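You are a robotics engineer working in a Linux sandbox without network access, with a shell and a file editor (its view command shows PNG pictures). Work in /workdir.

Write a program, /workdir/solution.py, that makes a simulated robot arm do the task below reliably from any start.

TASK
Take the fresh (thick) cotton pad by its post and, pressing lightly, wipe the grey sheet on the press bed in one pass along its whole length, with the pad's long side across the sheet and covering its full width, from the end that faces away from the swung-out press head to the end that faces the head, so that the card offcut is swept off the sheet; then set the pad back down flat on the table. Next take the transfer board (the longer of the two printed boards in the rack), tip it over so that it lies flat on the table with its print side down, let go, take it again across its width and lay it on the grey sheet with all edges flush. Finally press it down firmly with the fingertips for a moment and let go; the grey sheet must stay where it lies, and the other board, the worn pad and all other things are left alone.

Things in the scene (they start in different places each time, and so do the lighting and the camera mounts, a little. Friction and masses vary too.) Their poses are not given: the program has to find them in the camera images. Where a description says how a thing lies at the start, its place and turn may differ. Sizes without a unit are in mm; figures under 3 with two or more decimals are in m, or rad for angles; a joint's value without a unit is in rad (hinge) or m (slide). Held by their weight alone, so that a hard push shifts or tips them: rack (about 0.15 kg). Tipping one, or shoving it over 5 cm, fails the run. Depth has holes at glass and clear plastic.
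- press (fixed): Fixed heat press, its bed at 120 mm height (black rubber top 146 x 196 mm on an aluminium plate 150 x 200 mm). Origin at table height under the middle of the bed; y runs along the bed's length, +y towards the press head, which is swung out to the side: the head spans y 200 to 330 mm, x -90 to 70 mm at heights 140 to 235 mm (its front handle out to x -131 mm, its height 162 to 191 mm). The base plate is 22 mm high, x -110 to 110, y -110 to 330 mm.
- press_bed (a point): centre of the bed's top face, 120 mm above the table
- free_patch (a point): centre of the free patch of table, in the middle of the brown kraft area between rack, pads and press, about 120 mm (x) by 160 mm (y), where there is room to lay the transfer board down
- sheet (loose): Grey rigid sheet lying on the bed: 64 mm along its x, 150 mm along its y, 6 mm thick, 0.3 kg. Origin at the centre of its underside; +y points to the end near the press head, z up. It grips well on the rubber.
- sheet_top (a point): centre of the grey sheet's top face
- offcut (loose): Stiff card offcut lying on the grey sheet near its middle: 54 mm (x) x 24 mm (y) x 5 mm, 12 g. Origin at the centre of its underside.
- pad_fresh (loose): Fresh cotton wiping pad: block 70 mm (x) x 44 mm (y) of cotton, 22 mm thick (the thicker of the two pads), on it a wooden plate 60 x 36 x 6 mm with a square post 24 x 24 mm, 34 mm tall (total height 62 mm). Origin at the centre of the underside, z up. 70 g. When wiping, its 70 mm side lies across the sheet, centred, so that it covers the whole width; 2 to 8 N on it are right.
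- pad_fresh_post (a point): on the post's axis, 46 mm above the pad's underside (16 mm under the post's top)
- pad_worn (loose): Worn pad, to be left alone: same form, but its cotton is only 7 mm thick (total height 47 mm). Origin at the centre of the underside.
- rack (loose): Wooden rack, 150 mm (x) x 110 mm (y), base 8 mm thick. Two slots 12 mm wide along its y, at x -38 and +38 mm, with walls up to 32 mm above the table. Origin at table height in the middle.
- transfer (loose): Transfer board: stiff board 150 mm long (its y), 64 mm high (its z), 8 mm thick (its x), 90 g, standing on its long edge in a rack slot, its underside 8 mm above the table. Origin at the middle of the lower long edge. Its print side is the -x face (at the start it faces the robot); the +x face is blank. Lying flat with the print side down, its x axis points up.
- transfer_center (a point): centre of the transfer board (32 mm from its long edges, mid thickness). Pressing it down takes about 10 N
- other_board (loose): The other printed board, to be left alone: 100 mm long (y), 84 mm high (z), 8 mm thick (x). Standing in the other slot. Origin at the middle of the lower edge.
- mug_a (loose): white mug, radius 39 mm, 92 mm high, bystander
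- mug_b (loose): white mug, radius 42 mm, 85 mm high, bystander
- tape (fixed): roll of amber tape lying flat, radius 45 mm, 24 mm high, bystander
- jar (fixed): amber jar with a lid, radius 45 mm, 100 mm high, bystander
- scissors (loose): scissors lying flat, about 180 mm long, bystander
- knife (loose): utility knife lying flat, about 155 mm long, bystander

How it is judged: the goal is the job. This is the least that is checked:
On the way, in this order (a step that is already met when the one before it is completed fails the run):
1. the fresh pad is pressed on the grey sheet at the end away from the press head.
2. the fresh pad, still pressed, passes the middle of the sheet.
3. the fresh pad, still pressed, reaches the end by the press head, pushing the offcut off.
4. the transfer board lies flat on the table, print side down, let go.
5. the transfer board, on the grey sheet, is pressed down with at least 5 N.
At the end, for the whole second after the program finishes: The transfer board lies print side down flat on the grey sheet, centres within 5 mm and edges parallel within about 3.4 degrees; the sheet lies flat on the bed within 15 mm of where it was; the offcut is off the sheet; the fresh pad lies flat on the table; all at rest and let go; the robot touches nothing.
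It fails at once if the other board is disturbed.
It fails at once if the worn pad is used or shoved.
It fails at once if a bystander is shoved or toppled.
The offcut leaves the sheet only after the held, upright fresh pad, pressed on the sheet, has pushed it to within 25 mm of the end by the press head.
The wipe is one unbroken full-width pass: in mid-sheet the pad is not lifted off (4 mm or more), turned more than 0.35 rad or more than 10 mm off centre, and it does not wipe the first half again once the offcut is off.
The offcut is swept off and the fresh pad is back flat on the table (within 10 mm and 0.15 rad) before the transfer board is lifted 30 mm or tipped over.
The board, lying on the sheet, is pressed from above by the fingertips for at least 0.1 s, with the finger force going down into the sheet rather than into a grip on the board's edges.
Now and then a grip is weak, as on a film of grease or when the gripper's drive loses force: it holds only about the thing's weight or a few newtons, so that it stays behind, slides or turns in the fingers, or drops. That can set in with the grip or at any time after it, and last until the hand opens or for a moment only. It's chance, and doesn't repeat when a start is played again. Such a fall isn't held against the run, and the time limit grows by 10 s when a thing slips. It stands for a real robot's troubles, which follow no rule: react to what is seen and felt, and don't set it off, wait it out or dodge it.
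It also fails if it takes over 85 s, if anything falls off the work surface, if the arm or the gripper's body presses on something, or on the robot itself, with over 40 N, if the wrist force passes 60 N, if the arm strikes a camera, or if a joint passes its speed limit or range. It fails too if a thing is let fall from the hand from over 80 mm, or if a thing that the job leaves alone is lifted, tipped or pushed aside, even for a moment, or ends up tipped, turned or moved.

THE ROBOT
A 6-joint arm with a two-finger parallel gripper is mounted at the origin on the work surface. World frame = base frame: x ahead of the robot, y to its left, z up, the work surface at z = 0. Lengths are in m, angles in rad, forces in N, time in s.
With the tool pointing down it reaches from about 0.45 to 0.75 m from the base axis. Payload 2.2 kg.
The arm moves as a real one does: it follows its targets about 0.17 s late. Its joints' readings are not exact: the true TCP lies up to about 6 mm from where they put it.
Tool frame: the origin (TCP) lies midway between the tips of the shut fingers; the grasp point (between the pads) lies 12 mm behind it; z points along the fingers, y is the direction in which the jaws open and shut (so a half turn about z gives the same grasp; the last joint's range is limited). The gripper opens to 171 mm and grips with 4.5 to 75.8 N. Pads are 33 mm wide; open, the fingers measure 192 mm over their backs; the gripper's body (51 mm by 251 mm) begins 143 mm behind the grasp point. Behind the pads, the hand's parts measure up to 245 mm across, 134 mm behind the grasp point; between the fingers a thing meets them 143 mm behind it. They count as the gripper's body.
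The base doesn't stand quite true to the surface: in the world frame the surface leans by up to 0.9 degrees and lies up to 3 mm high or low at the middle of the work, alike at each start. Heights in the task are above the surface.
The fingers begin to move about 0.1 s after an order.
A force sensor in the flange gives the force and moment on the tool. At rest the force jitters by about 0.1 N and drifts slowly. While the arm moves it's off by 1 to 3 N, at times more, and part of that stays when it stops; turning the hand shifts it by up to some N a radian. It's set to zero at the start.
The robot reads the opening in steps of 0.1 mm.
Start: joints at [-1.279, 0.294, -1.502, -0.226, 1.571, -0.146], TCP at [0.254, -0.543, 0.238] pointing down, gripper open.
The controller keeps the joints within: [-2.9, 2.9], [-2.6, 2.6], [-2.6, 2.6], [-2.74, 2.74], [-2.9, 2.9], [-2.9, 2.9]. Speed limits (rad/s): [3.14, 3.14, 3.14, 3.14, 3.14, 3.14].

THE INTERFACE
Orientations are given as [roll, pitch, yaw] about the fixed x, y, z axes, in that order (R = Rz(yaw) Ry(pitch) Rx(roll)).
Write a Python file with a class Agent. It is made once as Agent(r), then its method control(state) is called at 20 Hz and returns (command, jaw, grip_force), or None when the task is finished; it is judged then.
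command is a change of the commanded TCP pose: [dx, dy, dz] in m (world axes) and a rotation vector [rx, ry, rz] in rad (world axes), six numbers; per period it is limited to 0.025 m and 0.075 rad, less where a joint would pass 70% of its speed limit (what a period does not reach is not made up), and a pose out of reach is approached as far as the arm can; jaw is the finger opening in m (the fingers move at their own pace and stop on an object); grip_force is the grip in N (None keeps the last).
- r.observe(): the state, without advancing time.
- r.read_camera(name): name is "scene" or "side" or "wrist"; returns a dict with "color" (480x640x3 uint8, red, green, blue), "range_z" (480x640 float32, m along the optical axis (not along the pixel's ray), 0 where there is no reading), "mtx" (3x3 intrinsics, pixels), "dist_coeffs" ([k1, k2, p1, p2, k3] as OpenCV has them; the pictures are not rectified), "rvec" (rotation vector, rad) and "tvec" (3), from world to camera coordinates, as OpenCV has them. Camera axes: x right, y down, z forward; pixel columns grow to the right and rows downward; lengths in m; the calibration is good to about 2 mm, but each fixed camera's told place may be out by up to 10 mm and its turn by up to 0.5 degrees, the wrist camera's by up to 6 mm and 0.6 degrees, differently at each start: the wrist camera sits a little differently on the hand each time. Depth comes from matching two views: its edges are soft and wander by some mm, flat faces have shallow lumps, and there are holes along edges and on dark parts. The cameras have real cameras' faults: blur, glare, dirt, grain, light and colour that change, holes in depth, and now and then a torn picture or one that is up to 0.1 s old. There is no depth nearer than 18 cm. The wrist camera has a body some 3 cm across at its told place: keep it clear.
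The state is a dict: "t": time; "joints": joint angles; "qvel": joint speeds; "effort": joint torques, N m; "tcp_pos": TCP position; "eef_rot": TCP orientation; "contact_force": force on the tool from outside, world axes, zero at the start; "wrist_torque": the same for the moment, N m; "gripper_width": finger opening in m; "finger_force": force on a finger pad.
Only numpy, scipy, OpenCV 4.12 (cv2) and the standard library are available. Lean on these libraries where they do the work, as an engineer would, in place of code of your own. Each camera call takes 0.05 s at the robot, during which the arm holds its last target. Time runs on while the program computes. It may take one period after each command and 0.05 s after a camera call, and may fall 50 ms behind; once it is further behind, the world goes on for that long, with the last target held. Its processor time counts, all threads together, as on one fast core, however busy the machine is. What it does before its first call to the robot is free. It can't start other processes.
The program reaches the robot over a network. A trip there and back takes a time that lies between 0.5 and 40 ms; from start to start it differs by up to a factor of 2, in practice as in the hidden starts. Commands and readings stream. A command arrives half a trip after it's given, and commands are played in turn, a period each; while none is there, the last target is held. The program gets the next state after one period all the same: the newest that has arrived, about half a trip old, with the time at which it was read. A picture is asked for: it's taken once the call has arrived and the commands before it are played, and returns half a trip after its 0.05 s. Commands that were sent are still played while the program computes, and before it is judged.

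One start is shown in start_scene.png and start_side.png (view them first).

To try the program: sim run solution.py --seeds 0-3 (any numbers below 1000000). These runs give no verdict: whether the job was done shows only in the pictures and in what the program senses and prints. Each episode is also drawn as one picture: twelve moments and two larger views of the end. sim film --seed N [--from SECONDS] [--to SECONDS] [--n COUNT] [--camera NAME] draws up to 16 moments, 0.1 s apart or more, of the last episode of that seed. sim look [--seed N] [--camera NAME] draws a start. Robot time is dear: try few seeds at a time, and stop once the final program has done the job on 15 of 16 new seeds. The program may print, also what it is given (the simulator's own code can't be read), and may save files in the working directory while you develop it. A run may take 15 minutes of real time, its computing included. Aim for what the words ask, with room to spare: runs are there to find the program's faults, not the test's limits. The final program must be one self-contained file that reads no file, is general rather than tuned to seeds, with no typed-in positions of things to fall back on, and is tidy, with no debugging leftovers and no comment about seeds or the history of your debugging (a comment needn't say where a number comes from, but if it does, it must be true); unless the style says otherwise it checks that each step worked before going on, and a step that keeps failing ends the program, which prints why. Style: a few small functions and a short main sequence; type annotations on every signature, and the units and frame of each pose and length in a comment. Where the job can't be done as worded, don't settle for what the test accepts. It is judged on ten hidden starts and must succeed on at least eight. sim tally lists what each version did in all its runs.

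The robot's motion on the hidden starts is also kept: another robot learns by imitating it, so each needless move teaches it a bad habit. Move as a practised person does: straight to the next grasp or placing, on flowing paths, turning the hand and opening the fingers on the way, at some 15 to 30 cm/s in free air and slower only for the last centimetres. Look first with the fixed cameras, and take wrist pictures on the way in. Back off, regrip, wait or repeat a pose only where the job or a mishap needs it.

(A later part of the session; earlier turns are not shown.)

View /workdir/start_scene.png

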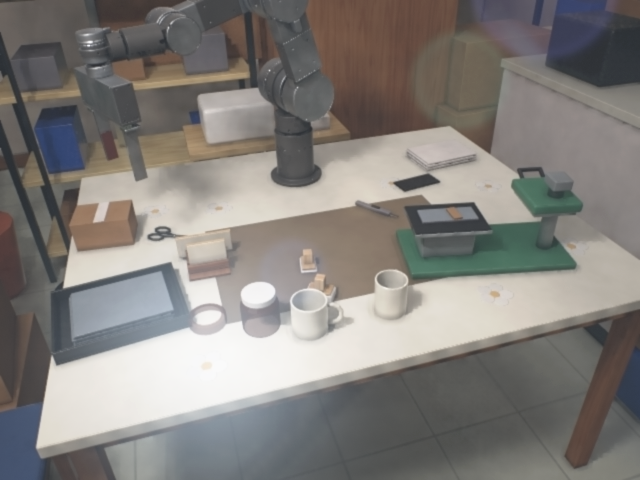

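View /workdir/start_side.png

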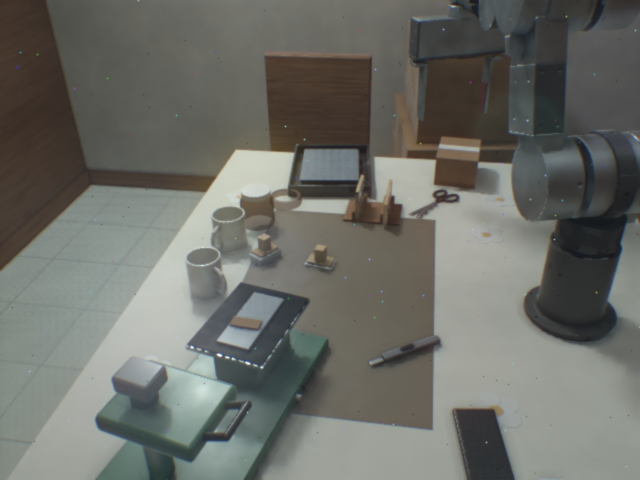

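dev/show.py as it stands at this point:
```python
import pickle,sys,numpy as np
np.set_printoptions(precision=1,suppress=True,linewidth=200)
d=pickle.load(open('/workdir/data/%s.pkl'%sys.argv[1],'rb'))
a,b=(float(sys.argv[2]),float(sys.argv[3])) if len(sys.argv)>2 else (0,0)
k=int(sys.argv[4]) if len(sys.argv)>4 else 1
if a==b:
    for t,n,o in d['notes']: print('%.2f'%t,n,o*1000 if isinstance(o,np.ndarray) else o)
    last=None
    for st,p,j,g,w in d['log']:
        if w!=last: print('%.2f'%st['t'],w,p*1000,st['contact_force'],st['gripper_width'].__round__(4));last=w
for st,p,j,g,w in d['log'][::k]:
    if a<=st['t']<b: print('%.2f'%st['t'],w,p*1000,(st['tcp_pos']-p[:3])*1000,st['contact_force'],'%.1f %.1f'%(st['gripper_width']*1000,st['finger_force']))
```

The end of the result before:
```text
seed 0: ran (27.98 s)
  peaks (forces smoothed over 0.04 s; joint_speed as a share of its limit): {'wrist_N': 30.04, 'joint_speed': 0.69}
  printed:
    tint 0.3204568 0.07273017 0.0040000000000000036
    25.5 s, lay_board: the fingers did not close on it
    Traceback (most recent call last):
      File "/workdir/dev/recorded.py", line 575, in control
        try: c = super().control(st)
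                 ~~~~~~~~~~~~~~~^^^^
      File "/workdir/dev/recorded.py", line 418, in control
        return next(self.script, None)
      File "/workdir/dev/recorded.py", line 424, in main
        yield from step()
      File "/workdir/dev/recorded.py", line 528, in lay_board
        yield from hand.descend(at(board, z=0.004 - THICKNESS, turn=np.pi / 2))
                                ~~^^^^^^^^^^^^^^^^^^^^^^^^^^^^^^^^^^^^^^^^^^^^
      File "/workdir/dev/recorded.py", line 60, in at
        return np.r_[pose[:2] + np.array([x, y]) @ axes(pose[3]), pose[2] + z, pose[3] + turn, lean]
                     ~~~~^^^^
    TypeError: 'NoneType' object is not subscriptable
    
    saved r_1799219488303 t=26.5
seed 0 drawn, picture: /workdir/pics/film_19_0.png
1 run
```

```bash
cd /workdir; python3 dev/show.py r_1799219488303; python3 dev/show.py r_1799219488303 7 12.5;  python3 dev/show.py r_1799219488303 18.5 26
```

View /workdir/pics/film_19_0.png

```text
0.00 find_press [ 427.4  166.5  120.  -328.7]
0.00 find_sheet [ 440.6  160.4  111.  -335.7]
2.33 find_pad [517.6 -64.8  59.4 959.6]
2.44 find_standing (np.float64(0.616950007452431), array([ 0.5, -0.2,  0.1, -0.3]))
3.69 find_pad [ 519.   -64.9   58.3 1014.6]
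7.31 find_sheet [ 439.7  160.8  120.1 -321.7]
16.99 measure_standing [ 509.1 -234.5   70.3 -282.6]
17.11 choose_patch [ 402.5 -182.5    0.  -300. ]
23.66 find_lying [ 418.3 -194.2    5.7 -300. ]
26.48 find_lying None
0.00 survey [  254.  -543.   238. -1133.     0.] [0. 0. 0.] 0.1714
0.38 wipe/take_pad/wait [  254.2  -542.6   237.9 -1132.1     0. ] [-0.3 -0.3  0.2] 0.1714
2.33 wipe/take_pad [ 470.1 -148.9  165.8 -203.6    0. ] [-4.5 -0.4 -0. ] 0.171
2.44 wipe/take_pad/travel/move/wait [ 475.7 -138.7  163.9 -174.2    0. ] [-3.1  2.1 -0.9] 0.171
3.69 wipe/take_pad/descend/move/wait [517.7 -64.8 139.9 964.6   0. ] [-7.  -7.6 -0. ] 0.171
4.71 wipe/take_pad/grasp [ 519.   -64.9   27.3 1014.6    0. ] [-6.6 -8.2 -0.3] 0.0707
5.16 wipe/travel/move/wait [ 519.   -64.9   28.4 1014.6    0. ] [-8.3 -7.7  2.2] 0.0239
7.31 wipe/descend/move/wait [ 416.8   92.4  175.2 -334.9    0. ] [-4.4 -1.1 -1.2] 0.0239
7.78 wipe/touch [ 421.3  105.8  154.5 -321.7    0. ] [-4.4 -0.  -1. ] 0.0239
8.22 wipe/bear [ 421.3  105.8  149.6 -321.7    0. ] [-5.  -0.9  2.2] 0.0239
11.43 return_pad/move/wait [ 459.9  221.5  151.9 -321.7    0. ] [-5.1 -2.1  4. ] 0.0239
12.93 return_pad/descend/move/wait [516.  -50.3 180.  946.2   0. ] [-6.6 -7.2 -1.3] 0.0239
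14.19 return_pad/touch [ 519.   -64.9   29.7 1014.6    0. ] [-6.7 -8.1 -1.5] 0.0239
14.64 return_pad/release [ 519.   -64.9   24.9 1014.6    0. ] [-7.5 -7.9  2.8] 0.0239
14.89 tip_board/move/wait [ 519.   -64.9   26.1 1014.6    0. ] [-6.4 -7.9 -0. ] 0.0357
15.29 tip_board/travel/move/wait [ 519.   -65.4   97.2 1011.1    1.4] [-6.4 -7.5 -1.6] 0.06
16.99 tip_board [ 507.6 -231.2  140.7 -280.2  500. ] [-4.5 -1.8  2. ] 0.171
17.11 tip_board/descend/move/wait [ 507.9 -232.   138.7 -280.8  500. ] [-4.7 -0.6  2.9] 0.171
17.86 tip_board/grasp [ 509.1 -234.5   54.3 -282.6  500. ] [-4.3 -0.7  1.2] 0.171
18.26 tip_board/move/wait [ 509.1 -234.5   55.5 -282.6  500. ] [-5. -1.  5.] 0.1497
19.11 tip_board/descend/move/wait [ 455.2 -206.6  154.3 -292.9  175.8] [-3.7 -1.7  1.4] 0.1497
19.91 tip_board/move/wait [ 417.4 -187.1   45.7 -300.   -49.8] [-4.9 -1.3 -1.2] 0.1499
21.11 tip_board/release [ 383.4 -176.6    2.1 -300.     0. ] [-5.3 -0.8  2.3] 0.1499
21.31 lay_board/travel/move/wait [ 383.4 -176.6    3.2 -300.     0. ] [-5.2 -0.6  0.3] 0.156
23.66 lay_board/descend/move/wait [ 403.3 -183.1  135.9 1270.8    0. ] [-6.3 -9.5  0.5] 0.171
24.77 lay_board/touch [ 418.3 -194.2    1.1 1270.8    0. ] [-6.1 -9.1 -0.1] 0.09
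24.88 lay_board/move/wait [ 418.3 -194.2    2.4 1270.8    0. ] [-12.4  -4.9  16.3] 0.09
25.02 lay_board/grasp [ 418.3 -194.2    8.2 1270.8    0. ] [-11.2  -4.7  23.3] 0.0901
25.48 lay_board/travel/move/wait [ 418.3 -194.2    9.3 1270.8    0. ] [-5.6 -9.2  0.2] 0.0532
26.48  [ 402.5 -182.5  138.3 1270.8    0. ] [-6.2 -9.4  1.6] 0.0005
7.01 wipe/travel/move/wait [ 417.1   90.7  180.4 -328.7    0. ] [  9.8 -16.    2.5] [-5.4 -1.5 -0.6] 23.9 25.0
7.06 wipe/travel/move/wait [ 416.6   91.5  179.8 -335.3    0. ] [  7.4 -12.3   3. ] [-5.5 -0.8 -0.4] 23.9 25.0
7.11 wipe/travel/move/wait [ 416.5   91.5  179.1 -335.7    0. ] [ 5.  -8.6  3.5] [-5.3 -0.4 -0.5] 23.9 25.0
7.16 wipe/travel/move/wait [ 416.5   91.5  178.3 -335.7    0. ] [ 2.9 -5.7  3.8] [-4.5 -0.2  0.3] 23.9 25.0
7.21 wipe/travel/move/wait [ 416.5   91.5  177.5 -335.7    0. ] [ 1.2 -3.6  3.9] [-5.1 -0.4 -0.9] 23.9 25.0
7.26 wipe/travel/move/wait [ 416.5   91.5  176.6 -335.7    0. ] [ 0.1 -2.4  4. ] [-4.9 -0.6 -1.2] 23.9 25.0
7.31 wipe/descend/move/wait [ 416.8   92.4  175.2 -334.9    0. ] [-0.4 -2.5  4.9] [-4.4 -1.1 -1.2] 23.9 25.0
7.42 wipe/descend/move/wait [ 417.6   94.7  172.5 -332.6    0. ] [-0.7 -4.2  6.5] [-4.5 -1.1 -0.8] 23.9 25.0
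7.47 wipe/descend/move/wait [ 418.7   98.   169.1 -329.4    0. ] [-2.  -7.4  9. ] [-4.3 -1.2 -1.2] 23.9 25.0
7.53 wipe/descend/move/wait [ 419.9  101.4  165.2 -326.     0. ] [ -2.9 -10.4  12.2] [-4.4 -1.3 -0.6] 23.9 25.0
7.58 wipe/descend/move/wait [ 420.8  104.2  161.4 -323.3    0. ] [ -3.  -12.1  15. ] [-4.5 -1.3 -0.4] 23.9 25.0
7.62 wipe/descend/move/wait [ 421.3  105.6  158.1 -321.9    0. ] [ -2.5 -11.6  16.2] [-4.8 -1.3 -0.5] 23.9 25.0
7.67 wipe/descend/move/wait [ 421.3  105.8  156.  -321.7    0. ] [-1.7 -9.1 15.3] [-5.1 -1.  -0.2] 23.9 25.0
7.72 wipe/descend/move/wait [ 421.3  105.8  155.1 -321.7    0. ] [-1.2 -6.4 12.3] [-4.8 -0.4 -1. ] 23.9 25.0
7.78 wipe/touch [ 421.3  105.8  154.5 -321.7    0. ] [-1.1 -4.   8.8] [-4.4 -0.  -1. ] 23.9 25.0
7.83 wipe/touch [ 421.3  105.8  153.9 -321.7    0. ] [-1.1 -2.5  5.8] [-4.5 -0.4 -1.5] 23.9 25.0
7.88 wipe/touch [ 421.3  105.8  153.3 -321.7    0. ] [-1.2 -1.6  3.8] [-4.4 -0.3 -1.4] 23.9 25.0
7.92 wipe/touch [ 421.3  105.8  152.7 -321.7    0. ] [-0.9 -1.   3. ] [-4.6 -0.6 -1.3] 23.9 25.0
7.97 wipe/touch [ 421.3  105.8  152.1 -321.7    0. ] [-0.3 -0.8  3.1] [-4.9 -1.2 -0.9] 23.9 25.0
8.03 wipe/touch [ 421.3  105.8  151.5 -321.7    0. ] [ 0.3 -0.6  3.5] [-4.6 -1.  -0.6] 23.9 25.0
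8.07 wipe/touch [ 421.3  105.8  150.9 -321.7    0. ] [ 0.6 -0.6  3.7] [-4.3 -0.5 -0.5] 23.9 25.0
8.12 wipe/touch [ 421.3  105.8  150.3 -321.7    0. ] [ 0.6 -0.5  3.7] [-4.7 -0.7 -0.5] 23.9 25.0
8.18 wipe/touch [ 421.3  105.8  149.7 -321.7    0. ] [ 0.6 -0.5  3.7] [-5.2 -0.7  0.3] 23.9 25.0
8.22 wipe/bear [ 421.3  105.8  149.6 -321.7    0. ] [ 1.2 -0.5  3.7] [-5.  -0.9  2.2] 23.9 25.0
8.28 wipe/bear [ 421.3  105.8  149.6 -321.7    0. ] [ 1.7 -0.5  3.5] [-5.9 -0.8  5.2] 23.9 25.0
8.32 wipe/bear [ 421.3  105.8  149.8 -321.7    0. ] [ 2.2 -0.4  3.2] [-6.8 -1.3  8.7] 23.9 25.0
8.38 wipe/bear [ 421.3  105.8  150.1 -321.7    0. ] [ 2.6 -0.4  2.9] [-7.  -0.9  9.5] 23.9 25.0
8.43 wipe/bear [ 421.3  105.8  150.3 -321.7    0. ] [ 2.8 -0.4  2.7] [-7.  -0.8 10.2] 23.9 25.0
8.47 wipe/bear [ 421.3  105.8  150.6 -321.7    0. ] [ 2.9 -0.4  2.4] [-7.1 -0.8 10.3] 23.9 25.0
8.53 wipe/bear [ 421.3  105.8  150.8 -321.7    0. ] [ 2.9 -0.4  2.2] [-7.2 -0.8 10. ] 23.9 25.0
8.57 wipe/bear [ 421.3  105.8  151.1 -321.7    0. ] [ 2.9 -0.4  1.9] [-7.  -0.9 10. ] 23.9 25.0
8.62 wipe/bear [ 421.3  105.8  151.3 -321.7    0. ] [ 2.9 -0.4  1.7] [-6.9 -0.9 10. ] 23.9 25.0
8.68 wipe/bear [ 421.3  105.8  151.5 -321.7    0. ] [ 2.8 -0.4  1.4] [-5.7 -0.8  9.3] 23.9 25.0
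8.72 wipe/bear [ 421.3  105.8  151.7 -321.7    0. ] [ 2.7 -0.4  1.3] [-3.4 -0.7  7. ] 23.9 25.0
8.78 wipe/bear [ 421.3  105.8  151.8 -321.7    0. ] [ 2.5 -0.5  1.3] [-3.  -0.9  6.2] 23.9 25.0
8.82 wipe/bear [ 421.3  105.8  151.8 -321.7    0. ] [ 2.3 -0.5  1.2] [-3.6 -0.9  5.5] 23.9 25.0
8.88 wipe/bear [ 421.3  105.8  151.9 -321.7    0. ] [ 2.1 -0.6  1.2] [-3.6 -1.1  5. ] 23.9 25.0
8.93 wipe/bear [ 421.3  105.8  151.9 -321.7    0. ] [ 2.  -0.6  1.1] [-3.6 -1.1  5.1] 23.9 25.0
8.97 wipe/bear [ 421.3  105.8  152.  -321.7    0. ] [ 1.9 -0.6  1.1] [-3.6 -1.5  4.8] 23.9 25.0
9.03 wipe/bear [ 421.3  105.8  152.  -321.7    0. ] [ 1.7 -0.6  1. ] [-3.7 -1.3  5.1] 23.9 25.0
9.07 wipe/bear [ 421.3  105.8  152.1 -321.7    0. ] [ 1.6 -0.6  1. ] [-3.7 -1.4  5.2] 23.9 25.0
9.12 wipe/bear [ 421.3  105.8  152.1 -321.7    0. ] [ 1.5 -0.6  1. ] [-3.8 -1.2  5.1] 23.9 25.0
9.18 wipe/bear [ 421.3  105.8  152.2 -321.7    0. ] [ 1.4 -0.6  0.9] [-3.8 -1.3  4.9] 23.9 25.0
9.22 wipe/bear [ 421.4  105.9  152.2 -321.7    0. ] [ 1.3 -0.8  0.9] [-3.8 -1.5  4.9] 23.9 25.0
9.28 wipe/bear [ 421.6  106.5  152.3 -321.7    0. ] [ 1.  -1.3  0.8] [-3.7 -1.1  5.4] 23.9 25.0
9.32 wipe/bear [ 421.8  107.4  152.3 -321.7    0. ] [ 0.7 -2.2  0.8] [-3.6 -1.2  4.9] 23.9 25.0
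9.38 wipe/bear [ 422.3  108.6  152.4 -321.7    0. ] [ 0.2 -3.4  0.7] [-3.4 -1.3  4.9] 23.9 25.0
9.43 wipe/bear [ 422.8  110.2  152.4 -321.7    0. ] [-0.4 -5.   0.7] [-3.9 -2.   4.7] 23.9 25.0
9.47 wipe/bear [ 423.4  112.1  152.4 -321.7    0. ] [-1.1 -6.5  0.7] [-4.1 -2.7  4.3] 23.9 25.0
9.53 wipe/bear [ 424.2  114.3  152.4 -321.7    0. ] [-1.8 -8.   0.7] [-4.5 -2.4  4. ] 23.9 25.0
9.57 wipe/bear [ 425.   116.8  152.4 -321.7    0. ] [-2.4 -9.4  0.7] [-4.9 -2.5  4.2] 23.9 25.0
9.62 wipe/bear [ 425.9  119.6  152.5 -321.7    0. ] [ -2.9 -10.8   0.7] [-4.4 -2.5  4.9] 23.9 25.0
9.68 wipe/bear [ 427.   122.7  152.5 -321.7    0. ] [ -3.3 -12.1   0.6] [-4.8 -3.4  5.3] 23.9 25.0
9.72 wipe/bear [ 428.1  126.   152.6 -321.7    0. ] [ -3.8 -13.3   0.5] [-4.8 -2.9  5. ] 23.9 25.0
9.78 wipe/bear [ 429.3  129.6  152.7 -321.7    0. ] [ -4.2 -14.6   0.4] [-4.9 -3.   5.6] 23.9 25.0
9.82 wipe/bear [ 430.5  133.4  152.7 -321.7    0. ] [ -4.6 -15.7   0.3] [-4.4 -2.7  5.4] 23.9 25.0
9.88 wipe/bear [ 431.8  137.3  152.8 -321.7    0. ] [ -5.1 -16.8   0.3] [-5.  -2.7  5.3] 23.9 25.0
9.93 wipe/bear [ 433.2  141.5  152.8 -321.7    0. ] [ -5.4 -17.7   0.2] [-4.6 -2.6  5.1] 23.9 25.0
9.97 wipe/bear [ 434.6  145.7  152.9 -321.7    0. ] [ -5.8 -18.6   0.1] [-5.5 -2.6  4.8] 23.9 25.0
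10.03 wipe/bear [ 436.1  150.1  152.9 -321.7    0. ] [ -6.1 -19.3   0.1] [-5.  -1.7  3.7] 23.9 25.0
10.07 wipe/bear [ 437.6  154.6  152.9 -321.7    0. ] [ -6.4 -19.9   0. ] [-4.8 -2.   4.4] 23.9 25.0
10.12 wipe/bear [ 439.1  159.1  152.9 -321.7    0. ] [ -6.6 -20.3   0. ] [-4.3 -1.7  3.8] 23.9 25.0
10.18 wipe/bear [ 440.6  163.6  152.9 -321.7    0. ] [ -6.7 -20.6  -0. ] [-4.7 -2.3  3.7] 23.9 25.0
10.22 wipe/bear [ 442.1  168.2  152.9 -321.7    0. ] [ -6.8 -20.8  -0. ] [-5.3 -2.   3.7] 23.9 25.0
10.28 wipe/bear [ 443.6  172.7  152.9 -321.7    0. ] [ -6.9 -20.9  -0.1] [-5.  -2.8  3.4] 23.9 25.0
10.32 wipe/bear [ 445.1  177.1  152.8 -321.7    0. ] [ -6.9 -20.8  -0.1] [-4.6 -1.9  3.3] 23.9 25.0
10.38 wipe/bear [ 446.6  181.5  152.8 -321.7    0. ] [ -6.9 -20.7  -0.1] [-4.7 -1.9  2.6] 23.9 25.0
10.43 wipe/bear [ 448.   185.8  152.7 -321.7    0. ] [ -6.8 -20.4  -0. ] [-4.4 -1.8  2.6] 23.9 25.0
10.47 wipe/bear [ 449.4  189.9  152.7 -321.7    0. ] [ -6.7 -20.   -0. ] [-4.4 -1.6  2.2] 23.9 25.0
10.53 wipe/bear [ 450.7  193.9  152.6 -321.7    0. ] [ -6.6 -19.5   0. ] [-5.  -2.1  1.8] 23.9 25.0
10.57 wipe/bear [ 451.9  197.6  152.5 -321.7    0. ] [ -6.3 -18.8   0.1] [-4.8 -1.8  1.5] 23.9 25.0
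10.62 wipe/bear [ 453.1  201.2  152.4 -321.7    0. ] [ -6.1 -18.    0.2] [-4.4 -1.8  1. ] 23.9 25.0
10.68 wipe/bear [ 454.2  204.5  152.3 -321.7    0. ] [ -5.7 -17.2   0.3] [-4.7 -1.5  0.7] 23.9 25.0
10.72 wipe/bear [ 455.3  207.6  152.1 -321.7    0. ] [ -5.4 -16.2   0.4] [-4.7 -1.6  0.4] 23.9 25.0
10.78 wipe/bear [ 456.2  210.4  152.  -321.7    0. ] [ -5.  -15.2   0.5] [-5.2 -1.6  0.5] 23.9 25.0
10.82 wipe/bear [ 457.1  213.   151.8 -321.7    0. ] [ -4.6 -14.1   0.6] [-4.9 -1.9  0.2] 23.9 25.0
10.88 wipe/bear [ 457.8  215.2  151.7 -321.7    0. ] [ -4.2 -12.9   0.7] [-5.  -1.4  0. ] 23.9 25.0
10.93 wipe/bear [ 458.4  217.1  151.5 -321.7    0. ] [ -3.7 -11.6   0.8] [-4.8 -1.6 -0.4] 23.9 25.0
10.97 wipe/bear [ 459.   218.7  151.4 -321.7    0. ] [ -3.2 -10.4   0.9] [-4.5 -1.6  0.3] 23.9 25.0
11.03 wipe/bear [ 459.4  219.9  151.3 -321.7    0. ] [-2.6 -9.   1. ] [-4.7 -1.5  0.7] 23.9 25.0
11.07 wipe/bear [ 459.7  220.8  151.1 -321.7    0. ] [-2.  -7.6  1. ] [-5.1 -1.2  0.2] 23.9 25.0
11.12 wipe/bear [ 459.8  221.3  151.  -321.7    0. ] [-1.4 -6.1  1.1] [-5.  -1.6  1. ] 23.9 25.0
11.18 wipe/bear [ 459.9  221.5  150.9 -321.7    0. ] [-0.8 -4.6  1.2] [-5.2 -1.5  1.1] 23.9 25.0
11.22 wipe/bear [ 459.9  221.5  150.8 -321.7    0. ] [-0.3 -3.3  1.2] [-4.7 -1.5  1.7] 23.9 25.0
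11.28 wipe/bear [ 459.9  221.5  150.7 -321.7    0. ] [ 0.1 -2.3  1.2] [-5.5 -1.7  2.2] 23.9 25.0
11.32 wipe/bear [ 459.9  221.5  150.7 -321.7    0. ] [ 0.4 -1.6  1.2] [-5.4 -1.9  2.7] 23.9 25.0
11.38 wipe/bear [ 459.9  221.5  150.7 -321.7    0. ] [ 0.6 -1.2  1.2] [-5.3 -2.2  3.4] 23.9 25.0
11.43 return_pad/move/wait [ 459.9  221.5  151.9 -321.7    0. ] [ 0.7 -1.  -0. ] [-5.1 -2.1  4. ] 23.9 25.0
11.47 return_pad/move/wait [ 459.9  221.5  155.4 -321.7    0. ] [ 0.8 -0.9 -3.5] [-5.3 -2.1  4.3] 23.9 25.0
11.53 return_pad/move/wait [ 459.9  221.5  160.5 -321.7    0. ] [ 0.8 -0.9 -8.7] [-5.3 -2.3  4.6] 23.9 25.0
11.57 return_pad/move/wait [ 459.9  221.5  166.5 -321.7    0. ] [  0.7  -0.8 -14.6] [-4.  -1.9  3. ] 23.9 25.0
11.62 return_pad/move/wait [ 460.   220.8  172.4 -318.4    0. ] [ -0.3  -0.1 -20.3] [-4.1 -1.3  0.8] 23.9 25.0
11.68 return_pad/move/wait [ 460.5  218.7  177.1 -308.6    0. ] [ -2.7   2.  -24.3] [-5.  -1.5 -2.8] 23.9 25.0
11.72 return_pad/move/wait [ 461.2  215.2  180.  -292.2    0. ] [ -4.    5.3 -23.8] [-5.  -1.5 -2.7] 23.9 25.0
11.78 return_pad/move/wait [ 462.2  210.3  180.7 -269.6    0. ] [ -4.   10.4 -18.4] [-4.4 -0.9 -1.1] 23.9 25.0
11.82 return_pad/move/wait [ 463.5  204.1  180.7 -240.8    0. ] [ -4.   16.5 -12.1] [-5.2 -0.2 -0. ] 23.9 25.0
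11.88 return_pad/move/wait [ 465.   196.7  180.7 -206.3    0. ] [-4.5 22.4 -6.8] [-4.9 -0.6 -0. ] 23.9 25.0
11.93 return_pad/move/wait [ 466.8  188.2  180.7 -166.3    0. ] [-5.3 28.2 -3.2] [-4.6 -0.3  0.5] 23.9 25.0
11.97 return_pad/move/wait [ 468.8  178.5  180.7 -121.2    0. ] [-6.4 33.7 -1.3] [-5.  -0.6 -0.3] 23.9 25.0
12.03 return_pad/move/wait [471.  167.8 180.7 -71.5   0. ] [-7.6 38.9 -0.4] [-5.2 -0.5 -1.3] 23.9 25.0
12.07 return_pad/move/wait [473.4 156.3 180.7 -17.6   0. ] [-8.4 43.7  0.4] [-5.   0.1 -0.5] 23.9 25.0
12.12 return_pad/move/wait [475.9 144.  180.7  39.8   0. ] [-9.3 48.2  0.6] [-4.9 -0.8 -0.9] 23.9 25.0
12.18 return_pad/move/wait [478.6 131.  180.7 100.3   0. ] [-10.3  52.2   0.5] [-5.5 -0.8 -1.6] 23.9 25.0
12.22 return_pad/move/wait [481.4 117.6 180.7 163.2   0. ] [-11.1  55.7   0.5] [-5.8 -0.8 -0.4] 23.9 25.0
12.28 return_pad/move/wait [484.2 103.7 180.7 227.9   0. ] [-11.6  58.6   0.6] [-6.2 -0.3 -0.9] 23.9 25.0
12.32 return_pad/move/wait [487.1  89.6 180.7 293.7   0. ] [-12.   61.1   0.6] [-6.5 -0.9 -0.8] 23.9 25.0
12.38 return_pad/move/wait [490.1  75.3 180.7 360.1   0. ] [-12.3  62.9   0.7] [-6.6 -1.7 -1.6] 23.9 25.0
12.43 return_pad/move/wait [493.   61.1 180.7 426.4   0. ] [-12.5  64.1   0.7] [-6.6 -1.6 -1. ] 23.9 25.0
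12.47 return_pad/move/wait [495.9  47.1 180.7 491.9   0. ] [-12.5  64.7   0.7] [-7.2 -2.2 -0.2] 23.9 25.0
18.51 tip_board/move/wait [ 509.1 -234.5   92.7 -282.6  500. ] [ -2.    1.  -35.6] [-4.1 -1.4 -1.6] 149.7 20.0
18.56 tip_board/move/wait [ 509.1 -234.5  103.8 -282.6  500. ] [ -2.8   1.5 -42.4] [-5.9 -0.9 -1.5] 149.7 20.0
18.61 tip_board/move/wait [ 509.1 -234.5  114.9 -282.6  500. ] [ -2.1   1.  -46.2] [-5.3 -0.4 -1. ] 149.7 20.0
18.66 tip_board/move/wait [ 509.1 -234.5  125.5 -282.6  500. ] [ -1.    0.4 -47.6] [-4.  -1.2 -0.4] 149.7 20.0
18.71 tip_board/move/wait [ 509.1 -234.5  135.  -282.6  500. ] [ -0.4   0.  -47.2] [-4.3 -0.9  0.7] 149.7 20.0
18.76 tip_board/move/wait [ 508.  -234.   143.1 -282.8  493.4] [  1.   -0.7 -44.9] [-4.3 -1.   1.2] 149.7 20.0
18.81 tip_board/move/wait [ 504.8 -232.3  149.3 -283.4  474.1] [  4.6  -2.5 -40.4] [-3.9 -0.   1.1] 149.7 20.0
18.86 tip_board/move/wait [ 499.6 -229.6  153.3 -284.4  442.8] [ 10.2  -5.6 -34. ] [-4.  -0.4  1.3] 149.7 20.0
18.91 tip_board/move/wait [ 492.7 -226.   155.  -285.7  401.2] [ 17.4  -9.5 -26.2] [-2.7 -1.8  1.7] 149.7 20.0
< truncated lines 159-167 >
...0.3] 149.9 7.0
19.41 tip_board/descend/move/wait [ 417.8 -187.3  122.1 -300.   -49.2] [ 45.3 -24.8  32.5] [-4.8 -1.1  0.6] 149.9 7.0
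19.46 tip_board/descend/move/wait [ 417.7 -187.2  113.5 -300.   -50. ] [ 38.7 -21.4  37.4] [-6.1 -0.5  1.1] 149.9 7.0
19.51 tip_board/descend/move/wait [ 417.7 -187.2  104.4 -300.   -50. ] [ 32.3 -17.9  40.9] [-6.4 -0.7  0.8] 149.9 7.0
19.56 tip_board/descend/move/wait [ 417.7 -187.2   95.3 -300.   -50. ] [ 27.1 -15.1  43.4] [-6.5 -0.3 -0.1] 149.9 7.0
19.61 tip_board/descend/move/wait [ 417.7 -187.2   86.2 -300.   -50. ] [ 23.8 -13.3  45. ] [-6.3  0.6 -0.8] 149.9 7.0
19.66 tip_board/descend/move/wait [ 417.7 -187.2   77.4 -300.   -50. ] [ 22.3 -12.6  45.9] [-6.7  0.3 -0.9] 149.9 7.0
19.71 tip_board/descend/move/wait [ 417.7 -187.2   69.2 -300.   -50. ] [ 22.  -12.6  46.2] [-5.3 -0.8 -0.2] 149.9 7.0
19.76 tip_board/descend/move/wait [ 417.7 -187.2   61.7 -300.   -50. ] [ 21.9 -12.6  45.1] [-5.2 -1.3 -0.3] 149.9 7.0
19.81 tip_board/descend/move/wait [ 417.7 -187.2   55.3 -300.   -50. ] [ 21.6 -12.5  42.4] [-4.8 -1.3 -1.3] 149.9 7.0
19.86 tip_board/descend/move/wait [ 417.7 -187.2   49.9 -300.   -50. ] [ 21.3 -12.2  38.7] [-5.1 -1.3 -1.6] 149.9 7.0
19.91 tip_board/move/wait [ 417.4 -187.1   45.7 -300.   -49.8] [ 21.3 -12.2  34.3] [-4.9 -1.3 -1.2] 149.9 7.0
19.96 tip_board/move/wait [ 416.4 -186.8   42.6 -300.   -49.1] [ 22.1 -12.4  29.6] [-4.8 -1.1 -0.9] 149.9 7.0
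20.01 tip_board/move/wait [ 414.8 -186.3   40.6 -300.   -48.1] [ 23.6 -12.8  24.7] [-4.8 -0.8 -2.1] 149.9 7.0
20.06 tip_board/move/wait [ 412.7 -185.6   39.3 -300.   -46.7] [ 25.5 -13.3  19.9] [-4.3 -1.  -2.1] 149.9 7.0
20.11 tip_board/move/wait [ 410.1 -184.8   37.9 -300.   -44.8] [ 27.6 -14.   16.5] [-4.1 -1.8 -1.5] 149.9 7.0
20.16 tip_board/move/wait [ 407.1 -183.9   36.2 -300.   -42.7] [ 29.7 -14.6  14.4] [-4.2 -1.7 -1.6] 149.9 7.0
20.21 tip_board/move/wait [ 403.9 -182.9   34.2 -300.   -40.2] [ 31.7 -15.1  13.6] [-4.7 -1.2 -1.2] 149.9 7.0
20.26 tip_board/move/wait [ 400.5 -181.9   32.  -300.   -37.5] [ 33.4 -15.5  13.6] [-4.  -1.2 -1. ] 149.9 7.0
20.31 tip_board/move/wait [ 397.2 -180.9   29.7 -300.   -34.6] [ 34.9 -16.   14.3] [-7.1  1.   7.1] 149.9 7.0
20.36 tip_board/move/wait [ 394.  -179.9   27.2 -300.   -31.5] [ 36.5 -16.5  15.7] [-5.9 -0.   7.1] 149.9 7.0
20.41 tip_board/move/wait [ 391.  -178.9   24.7 -300.   -28.3] [ 36.1 -16.4  15.9] [-5.9  0.3  4.2] 149.9 7.0
20.46 tip_board/move/wait [ 388.4 -178.1   22.  -300.   -25. ] [ 35.  -16.1  16. ] [-5.1 -0.7  1.5] 149.9 7.0
20.51 tip_board/move/wait [ 386.3 -177.5   19.4 -300.   -21.7] [ 33.9 -15.7  16.1] [-4.3 -1.5  0.8] 149.9 7.0
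20.56 tip_board/move/wait [ 384.7 -177.    16.9 -300.   -18.5] [ 32.  -15.1  15.8] [-4.1 -1.2  0.9] 149.9 7.0
20.61 tip_board/move/wait [ 383.7 -176.7   14.4 -300.   -15.4] [ 29.6 -14.2  15.2] [-4.  -1.2  0.5] 149.9 7.0
20.66 tip_board/move/wait [ 383.4 -176.6   12.1 -300.   -12.5] [ 27.  -13.3  14.6] [-4.1 -1.3  0.5] 149.9 7.0
20.71 tip_board/move/wait [ 383.4 -176.6    9.9 -300.    -9.8] [ 24.5 -12.4  13.9] [-4.4 -0.9  0.3] 149.9 7.0
20.76 tip_board/move/wait [ 383.4 -176.6    7.9 -300.    -7.3] [ 22.6 -11.8  13.1] [-5.2 -1.2  1.2] 149.9 7.0
20.81 tip_board/move/wait [ 383.4 -176.6    6.2 -300.    -5.2] [ 21.1 -11.3  12.1] [-6.4 -1.1  2. ] 149.9 7.0
20.86 tip_board/move/wait [ 383.4 -176.6    4.8 -300.    -3.3] [ 20.1 -10.9  10.9] [-5.6 -1.1  2.1] 149.9 7.0
20.91 tip_board/move/wait [ 383.4 -176.6    3.6 -300.    -1.9] [ 19.4 -10.7   9.6] [-5.6 -0.9  1.6] 149.9 7.0
20.96 tip_board/move/wait [ 383.4 -176.6    2.8 -300.    -0.9] [ 18.6 -10.4   8. ] [-5.3 -0.8  2. ] 149.9 7.0
21.01 tip_board/move/wait [ 383.4 -176.6    2.3 -300.    -0.2] [ 18.4 -10.3   6.6] [-6.  -0.4  1.7] 149.9 7.0
21.06 tip_board/move/wait [ 383.4 -176.6    2.1 -300.     0. ] [ 18.6 -10.4   5.4] [-5.8 -1.   1.9] 149.9 7.0
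21.11 tip_board/release [ 383.4 -176.6    2.1 -300.     0. ] [ 18.8 -10.5   4.3] [-5.3 -0.8  2.3] 149.9 7.0
21.16 tip_board/release [ 383.4 -176.6    2.1 -300.     0. ] [ 18.9 -10.5   3.4] [-5.4 -0.9  2. ] 149.9 7.0
21.21 tip_board/release [ 383.4 -176.6    2.1 -300.     0. ] [ 18.9 -10.5   2.8] [-5.7 -0.8  2.3] 149.9 7.0
21.26 tip_board/release [ 383.4 -176.6    2.1 -300.     0. ] [ 19.  -10.4   2.4] [-4.4 -0.8  0.8] 151.4 0.0
21.31 lay_board/travel/move/wait [ 383.4 -176.6    3.2 -300.     0. ] [ 19.  -10.3   1.1] [-5.2 -0.6  0.3] 156.0 0.0
21.36 lay_board/travel/move/wait [ 383.4 -176.6    6.3 -300.     0. ] [ 19.1 -10.3  -2. ] [-4.8 -0.7  1. ] 161.7 0.0
21.41 lay_board/travel/move/wait [ 383.4 -176.6   11.6 -300.     0. ] [ 19.2 -10.4  -7.2] [-5.1 -0.4  1.1] 167.3 0.0
21.46 lay_board/travel/move/wait [ 383.4 -176.6   18.6 -300.     0. ] [ 19.2 -10.4 -14.2] [-4.5 -0.5  0.2] 169.7 0.0
21.51 lay_board/travel/move/wait [ 383.4 -176.6   27.4 -300.     0. ] [ 18.4 -10.  -22.3] [-4.9 -0.7 -0.8] 170.5 0.0
21.56 lay_board/travel/move/wait [ 383.4 -176.6   37.5 -300.     0. ] [ 17.7  -9.4 -30.4] [-4.9 -0.7 -2. ] 170.8 0.0
21.61 lay_board/travel/move/wait [ 383.4 -176.6   48.8 -300.     0. ] [ 17.4  -9.3 -37.5] [-5.2 -0.6 -1.6] 170.9 0.0
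21.66 lay_board/travel/move/wait [ 383.4 -176.6   60.8 -300.     0. ] [ 17.6  -9.4 -43.3] [-4.9 -0.2 -1.5] 171.0 0.0
21.71 lay_board/travel/move/wait [ 383.4 -176.6   73.3 -300.     0. ] [ 17.8  -9.5 -48.1] [-5.1 -1.  -1.3] 171.0 0.0
21.76 lay_board/travel/move/wait [ 383.4 -176.6   85.8 -296.7    0. ] [ 18.   -9.7 -51.4] [-4.6 -0.4 -0.3] 171.0 0.0
21.81 lay_board/travel/move/wait [ 383.6 -176.6   98.1 -286.7    0. ] [ 18.1  -9.8 -53.2] [-4.4 -0.7 -0.9] 171.0 0.0
21.86 lay_board/travel/move/wait [ 383.8 -176.7  109.7 -270.3    0. ] [ 18.3  -9.9 -53.3] [-4.4 -1.7  0. ] 171.0 0.0
21.91 lay_board/travel/move/wait [ 384.  -176.8  120.3 -247.4    0. ] [ 18.4 -10.1 -51.9] [-4.8 -1.1  1. ] 171.0 0.0
21.96 lay_board/travel/move/wait [ 384.4 -176.9  129.5 -218.4    0. ] [ 18.4 -10.2 -48.8] [-4.6 -0.2 -0. ] 171.0 0.0
22.01 lay_board/travel/move/wait [ 384.8 -177.   137.2 -183.4    0. ] [ 18.4 -10.3 -44.2] [-4.8 -0.3  0.7] 171.0 0.0
22.06 lay_board/travel/move/wait [ 385.3 -177.2  143.2 -142.7    0. ] [ 18.3 -10.4 -38.4] [-4.9 -1.4  0.7] 171.0 0.0
22.11 lay_board/travel/move/wait [ 385.9 -177.4  147.1  -96.7    0. ] [ 18.2 -10.4 -31.3] [-4.8 -1.6  0.8] 171.0 0.0
22.16 lay_board/travel/move/wait [ 386.5 -177.5  148.9  -45.8    0. ] [ 18.  -10.4 -23.3] [-5.8 -1.1  0.3] 171.0 0.0
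22.21 lay_board/travel/move/wait [ 387.2 -177.8  149.1    9.6    0. ] [ 17.8 -10.3 -15. ] [-5.2 -1.3  0.6] 171.0 0.0
22.26 lay_board/travel/move/wait [ 387.9 -178.   149.1   69.     0. ] [ 17.5 -10.3  -8.2] [-5.7 -1.8  1.7] 171.0 0.0
22.31 lay_board/travel/move/wait [ 388.6 -178.2  149.1  131.9    0. ] [ 17.3 -10.2  -3.2] [-5.4 -1.4  1.4] 171.0 0.0
22.36 lay_board/travel/move/wait [ 389.4 -178.5  149.1  197.9    0. ] [ 16.9 -10.   -0.2] [-6.1 -1.1  1.3] 171.0 0.0
22.41 lay_board/travel/move/wait [ 390.3 -178.7  149.1  266.2    0. ] [16.3 -9.6  1.1] [-5.7 -2.3  0.4] 171.0 0.0
22.46 lay_board/travel/move/wait [ 391.1 -179.   149.1  336.5    0. ] [15.4 -9.1  1.4] [-6.5 -2.   0.1] 171.0 0.0
22.51 lay_board/travel/move/wait [ 392.  -179.3  149.1  407.9    0. ] [14.9 -8.8  1.6] [-6.5 -2.3 -0.1] 171.0 0.0
22.56 lay_board/travel/move/wait [ 392.9 -179.5  149.1  479.9    0. ] [15.  -9.   2.3] [-6.6 -3.6  0.3] 171.0 0.0
22.61 lay_board/travel/move/wait [ 393.8 -179.8  149.1  551.9    0. ] [15.2 -9.   2.7] [-7.6 -3.6  0.8] 171.0 0.0
22.66 lay_board/travel/move/wait [ 394.6 -180.1  149.1  623.8    0. ] [15.  -8.9  2.7] [-7.4 -3.9  0.4] 171.0 0.0
22.71 lay_board/travel/move/wait [ 395.5 -180.3  149.1  694.3    0. ] [14.9 -8.8  2.6] [-6.6 -4.   0.3] 171.0 0.0
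22.76 lay_board/travel/move/wait [ 396.3 -180.6  149.1  763.     0. ] [14.9 -8.8  2.6] [-7.7 -4.4  1.1] 171.0 0.0
22.81 lay_board/travel/move/wait [ 397.1 -180.8  149.1  829.3    0. ] [15.  -8.8  2.5] [-7.6 -4.7  0.2] 171.0 0.0
22.86 lay_board/travel/move/wait [ 397.9 -181.1  149.1  892.7    0. ] [15.  -8.8  2.3] [-6.5 -4.8 -0.2] 171.0 0.0
22.91 lay_board/travel/move/wait [ 398.6 -181.3  149.1  952.7    0. ] [15.1 -8.7  2.2] [-7.7 -5.7  0.8] 171.0 0.0
22.96 lay_board/travel/move/wait [ 399.3 -181.5  149.1 1008.7    0. ] [15.2 -8.8  2.2] [-7.9 -6.  -0.2] 171.0 0.0
23.01 lay_board/travel/move/wait [ 399.9 -181.7  149.1 1060.3    0. ] [15.4 -8.8  2.2] [-8.1 -5.9  0.3] 171.0 0.0
23.06 lay_board/travel/move/wait [ 400.5 -181.9  149.1 1107.     0. ] [15.6 -8.9  2.2] [-7.7 -7.2  0.8] 171.0 0.0
23.11 lay_board/travel/move/wait [ 401.  -182.   149.1 1148.5    0. ] [15.9 -9.   2.2] [-7.6 -7.   0.3] 171.0 0.0
23.16 lay_board/travel/move/wait [ 401.4 -182.2  149.  1184.4    0. ] [16.1 -9.   2.4] [-7.6 -7.   0.3] 171.0 0.0
23.21 lay_board/travel/move/wait [ 401.8 -182.3  148.5 1214.3    0. ] [16.4 -9.1  2.8] [-7.  -7.4  0.8] 171.0 0.0
23.26 lay_board/travel/move/wait [ 402.1 -182.4  147.9 1238.1    0. ] [16.7 -9.2  3.4] [-7.1 -7.9  0.5] 171.0 0.0
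23.31 lay_board/travel/move/wait [ 402.3 -182.4  147.  1255.5    0. ] [17.  -9.4  4.3] [-6.8 -8.1  0.3] 171.0 0.0
23.36 lay_board/travel/move/wait [ 402.4 -182.5  145.9 1266.4    0. ] [17.3 -9.7  5.4] [-6.5 -8.5  0.4] 171.0 0.0
23.41 lay_board/travel/move/wait [ 402.5 -182.5  144.6 1270.7    0. ] [17.6 -9.9  6.5] [-6.5 -8.8  0.3] 171.0 0.0
23.46 lay_board/travel/move/wait [ 402.5 -182.5  143.1 1270.8    0. ] [ 18.2 -10.    7.9] [-6.4 -8.6  1. ] 171.0 0.0
23.51 lay_board/travel/move/wait [ 402.5 -182.5  141.5 1270.8    0. ] [ 18.7 -10.2   9. ] [-6.3 -8.5  0.7] 171.0 0.0
23.56 lay_board/travel/move/wait [ 402.5 -182.5  139.9 1270.8    0. ] [ 18.9 -10.2   9.7] [-5.6 -9.1  0.5] 171.0 0.0
23.61 lay_board/travel/move/wait [ 402.5 -182.5  138.3 1270.8    0. ] [ 19.1 -10.2  10.1] [-6.1 -9.3  0.2] 171.0 0.0
23.66 lay_board/descend/move/wait [ 403.3 -183.1  135.9 1270.8    0. ] [18.4 -9.6 11. ] [-6.3 -9.5  0.5] 171.0 0.0
23.77 lay_board/descend/move/wait [ 405.6 -184.8  132.2 1270.8    0. ] [15.9 -7.8 10.5] [-5.8 -9.   0.6] 171.0 0.0
23.82 lay_board/descend/move/wait [ 409.  -187.3  127.3 1270.8    0. ] [12.4 -5.2 13.9] [-5.7 -8.9  0.2] 171.0 0.0
23.88 lay_board/descend/move/wait [ 412.6 -190.   121.2 1270.8    0. ] [ 9.6 -3.  19.1] [-6.5 -8.8  1.3] 169.6 0.0
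23.93 lay_board/descend/move/wait [ 415.7 -192.3  114.2 1270.8    0. ] [ 8.1 -1.8 24.9] [-5.9 -9.   1.7] 165.0 0.0
23.98 lay_board/descend/move/wait [ 417.7 -193.8  106.3 1270.8    0. ] [ 7.9 -1.7 29.7] [-6.4 -9.3  1.5] 159.3 0.0
24.02 lay_board/descend/move/wait [ 418.3 -194.2   97.7 1270.8    0. ] [ 9.6 -3.  33.6] [-6.4 -8.2  0.6] 153.1 0.0
24.07 lay_board/descend/move/wait [ 418.3 -194.2   88.8 1270.8    0. ] [12.4 -5.2 37.1] [-5.9 -8.5  0.1] 146.8 0.0
24.12 lay_board/descend/move/wait [ 418.3 -194.2   79.5 1270.8    0. ] [15.2 -7.4 39.9] [-5.1 -9.2  0.9] 140.5 0.0
24.18 lay_board/descend/move/wait [ 418.3 -194.2   70.1 1270.8    0. ] [17.4 -9.  42. ] [-5.5 -9.5  0.9] 134.2 0.0
24.23 lay_board/descend/move/wait [ 418.3 -194.2   60.6 1270.8    0. ] [ 19.1 -10.3  43.8] [ -4.6 -10.    1.8] 127.8 0.0
24.27 lay_board/descend/move/wait [ 418.3 -194.2   51.1 1270.8    0. ] [ 19.8 -10.8  44.6] [-5.1 -9.5  1.3] 121.5 0.0
24.32 lay_board/descend/move/wait [ 418.3 -194.2   42.  1270.8    0. ] [ 20.  -10.9  44.5] [-5.8 -9.5  1.9] 115.1 0.0
24.38 lay_board/descend/move/wait [ 418.3 -194.2   33.5 1270.8    0. ] [ 20.2 -11.   43.8] [-6.2 -8.8  0.8] 108.8 0.0
24.43 lay_board/descend/move/wait [ 418.3 -194.2   25.6 1270.8    0. ] [ 20.3 -11.1  42.3] [-5.9 -9.5  1.2] 102.4 0.0
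24.48 lay_board/descend/move/wait [ 418.3 -194.2   18.6 1270.8    0. ] [ 20.3 -11.1  40. ] [-6.3 -9.3  0.7] 96.1 0.0
24.52 lay_board/descend/move/wait [ 418.3 -194.2   12.7 1270.8    0. ] [ 20.2 -11.1  36.7] [-6.2 -9.8  0.9] 92.1 0.0
24.57 lay_board/descend/move/wait [ 418.3 -194.2    7.9 1270.8    0. ] [ 20.1 -11.   32.6] [-5.3 -9.3  0.2] 90.7 0.0
24.62 lay_board/descend/move/wait [ 418.3 -194.2    4.5 1270.8    0. ] [ 19.9 -10.9  27.8] [-5.5 -9.3  0.4] 90.3 0.0
24.68 lay_board/descend/move/wait [ 418.3 -194.2    2.4 1270.8    0. ] [ 19.7 -10.8  22.4] [-6.2 -8.9  0.2] 90.1 0.0
24.73 lay_board/descend/move/wait [ 418.3 -194.2    1.7 1270.8    0. ] [ 19.5 -10.7  16.6] [-7.  -9.1  0.1] 90.0 0.0
24.77 lay_board/touch [ 418.3 -194.2    1.1 1270.8    0. ] [ 19.3 -10.6  11.8] [-6.1 -9.1 -0.1] 90.0 0.0
24.82 lay_board/touch [ 418.3 -194.2    0.5 1270.8    0. ] [ 19.1 -10.5   8.1] [-5.8 -9.3 -1.1] 90.0 0.0
24.88 lay_board/move/wait [ 418.3 -194.2    2.4 1270.8    0. ] [ 19.8 -11.    4.3] [-12.4  -4.9  16.3] 90.0 8.2
24.93 lay_board/move/wait [ 418.3 -194.2    6.2 1270.8    0. ] [ 21.3 -11.9   0.4] [-13.2  -3.   26.6] 90.0 13.4
24.98 lay_board/move/wait [ 418.3 -194.2    8.2 1270.8    0. ] [ 21.9 -12.5  -1.6] [-14.9  -2.2  31.3] 90.1 15.6
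25.02 lay_board/grasp [ 418.3 -194.2    8.2 1270.8    0. ] [ 22.1 -12.6  -1.5] [-11.2  -4.7  23.3] 90.1 11.7
25.07 lay_board/grasp [ 418.3 -194.2    8.2 1270.8    0. ] [ 21.9 -12.5  -1.2] [ -3.3 -10.8   4.8] 90.0 2.2
25.12 lay_board/grasp [ 418.3 -194.2    8.2 1270.8    0. ] [ 20.4 -11.5  -1. ] [-6.5 -9.7  0. ] 90.0 0.0
25.18 lay_board/grasp [ 418.3 -194.2    8.2 1270.8    0. ] [ 19.9 -10.7  -0.3] [-6.  -8.7 -0.6] 88.6 0.0
25.23 lay_board/grasp [ 418.3 -194.2    8.2 1270.8    0. ] [ 20.2 -11.3   1.2] [ -5.8 -10.    0.7] 84.0 0.0
25.27 lay_board/grasp [ 418.3 -194.2    8.2 1270.8    0. ] [ 20.4 -11.1   1.9] [-5.8 -9.3  0.8] 78.3 0.0
25.32 lay_board/grasp [ 418.3 -194.2    8.2 1270.8    0. ] [ 20. -11.   2.] [-6.1 -8.9  0.5] 72.1 0.0
25.38 lay_board/grasp [ 418.3 -194.2    8.2 1270.8    0. ] [ 19.6 -10.8   1.9] [-5.8 -9.5  0.3] 65.8 0.0
25.43 lay_board/grasp [ 418.3 -194.2    8.2 1270.8    0. ] [ 19.4 -10.6   1.8] [-5.6 -9.1 -0.1] 59.5 0.0
25.48 lay_board/travel/move/wait [ 418.3 -194.2    9.3 1270.8    0. ] [ 19.3 -10.6   0.7] [-5.6 -9.2  0.2] 53.2 0.0
25.52 lay_board/travel/move/wait [ 418.3 -194.2   12.5 1270.8    0. ] [ 19.3 -10.5  -2.4] [-5.6 -9.2  0.3] 46.8 0.0
25.57 lay_board/travel/move/wait [ 418.3 -194.2   17.8 1270.8    0. ] [ 19.2 -10.5  -7.7] [-5.5 -9.3  0.3] 40.5 0.0
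25.62 lay_board/travel/move/wait [ 418.3 -194.2   25.  1270.8    0. ] [ 18.9 -10.4 -14.7] [-5.7 -9.6  0.1] 34.1 0.0
25.68 lay_board/travel/move/wait [ 418.3 -194.2   33.8 1270.8    0. ] [ 18.3 -10.  -22.8] [-5.8 -9.2 -0.6] 27.8 0.0
25.73 lay_board/travel/move/wait [ 418.3 -194.2   44.1 1270.8    0. ] [ 17.8  -9.7 -30.8] [-6.4 -9.2 -0.9] 21.4 0.0
25.77 lay_board/travel/move/wait [ 418.3 -194.2   55.4 1270.8    0. ] [ 17.4  -9.4 -37.9] [-6.1 -9.  -0.7] 15.1 0.0
25.82 lay_board/travel/move/wait [ 418.3 -194.2   67.4 1270.8    0. ] [ 17.   -9.1 -44.1] [-6.2 -9.2 -1.3] 8.7 0.0
25.88 lay_board/travel/move/wait [ 418.3 -194.2   79.8 1270.8    0. ] [ 16.9  -9.1 -48.9] [-6.2 -9.4 -1.1] 3.3 0.0
25.93 lay_board/travel/move/wait [ 417.4 -193.6   92.1 1270.8    0. ] [ 18.   -9.8 -51.8] [-6.1 -9.4 -0.6] 1.1 0.0
25.98 lay_board/travel/move/wait [ 415.1 -191.8  103.9 1270.8    0. ] [ 20.6 -11.8 -53. ] [-6.7 -8.8 -0.1] 0.5 0.0
```

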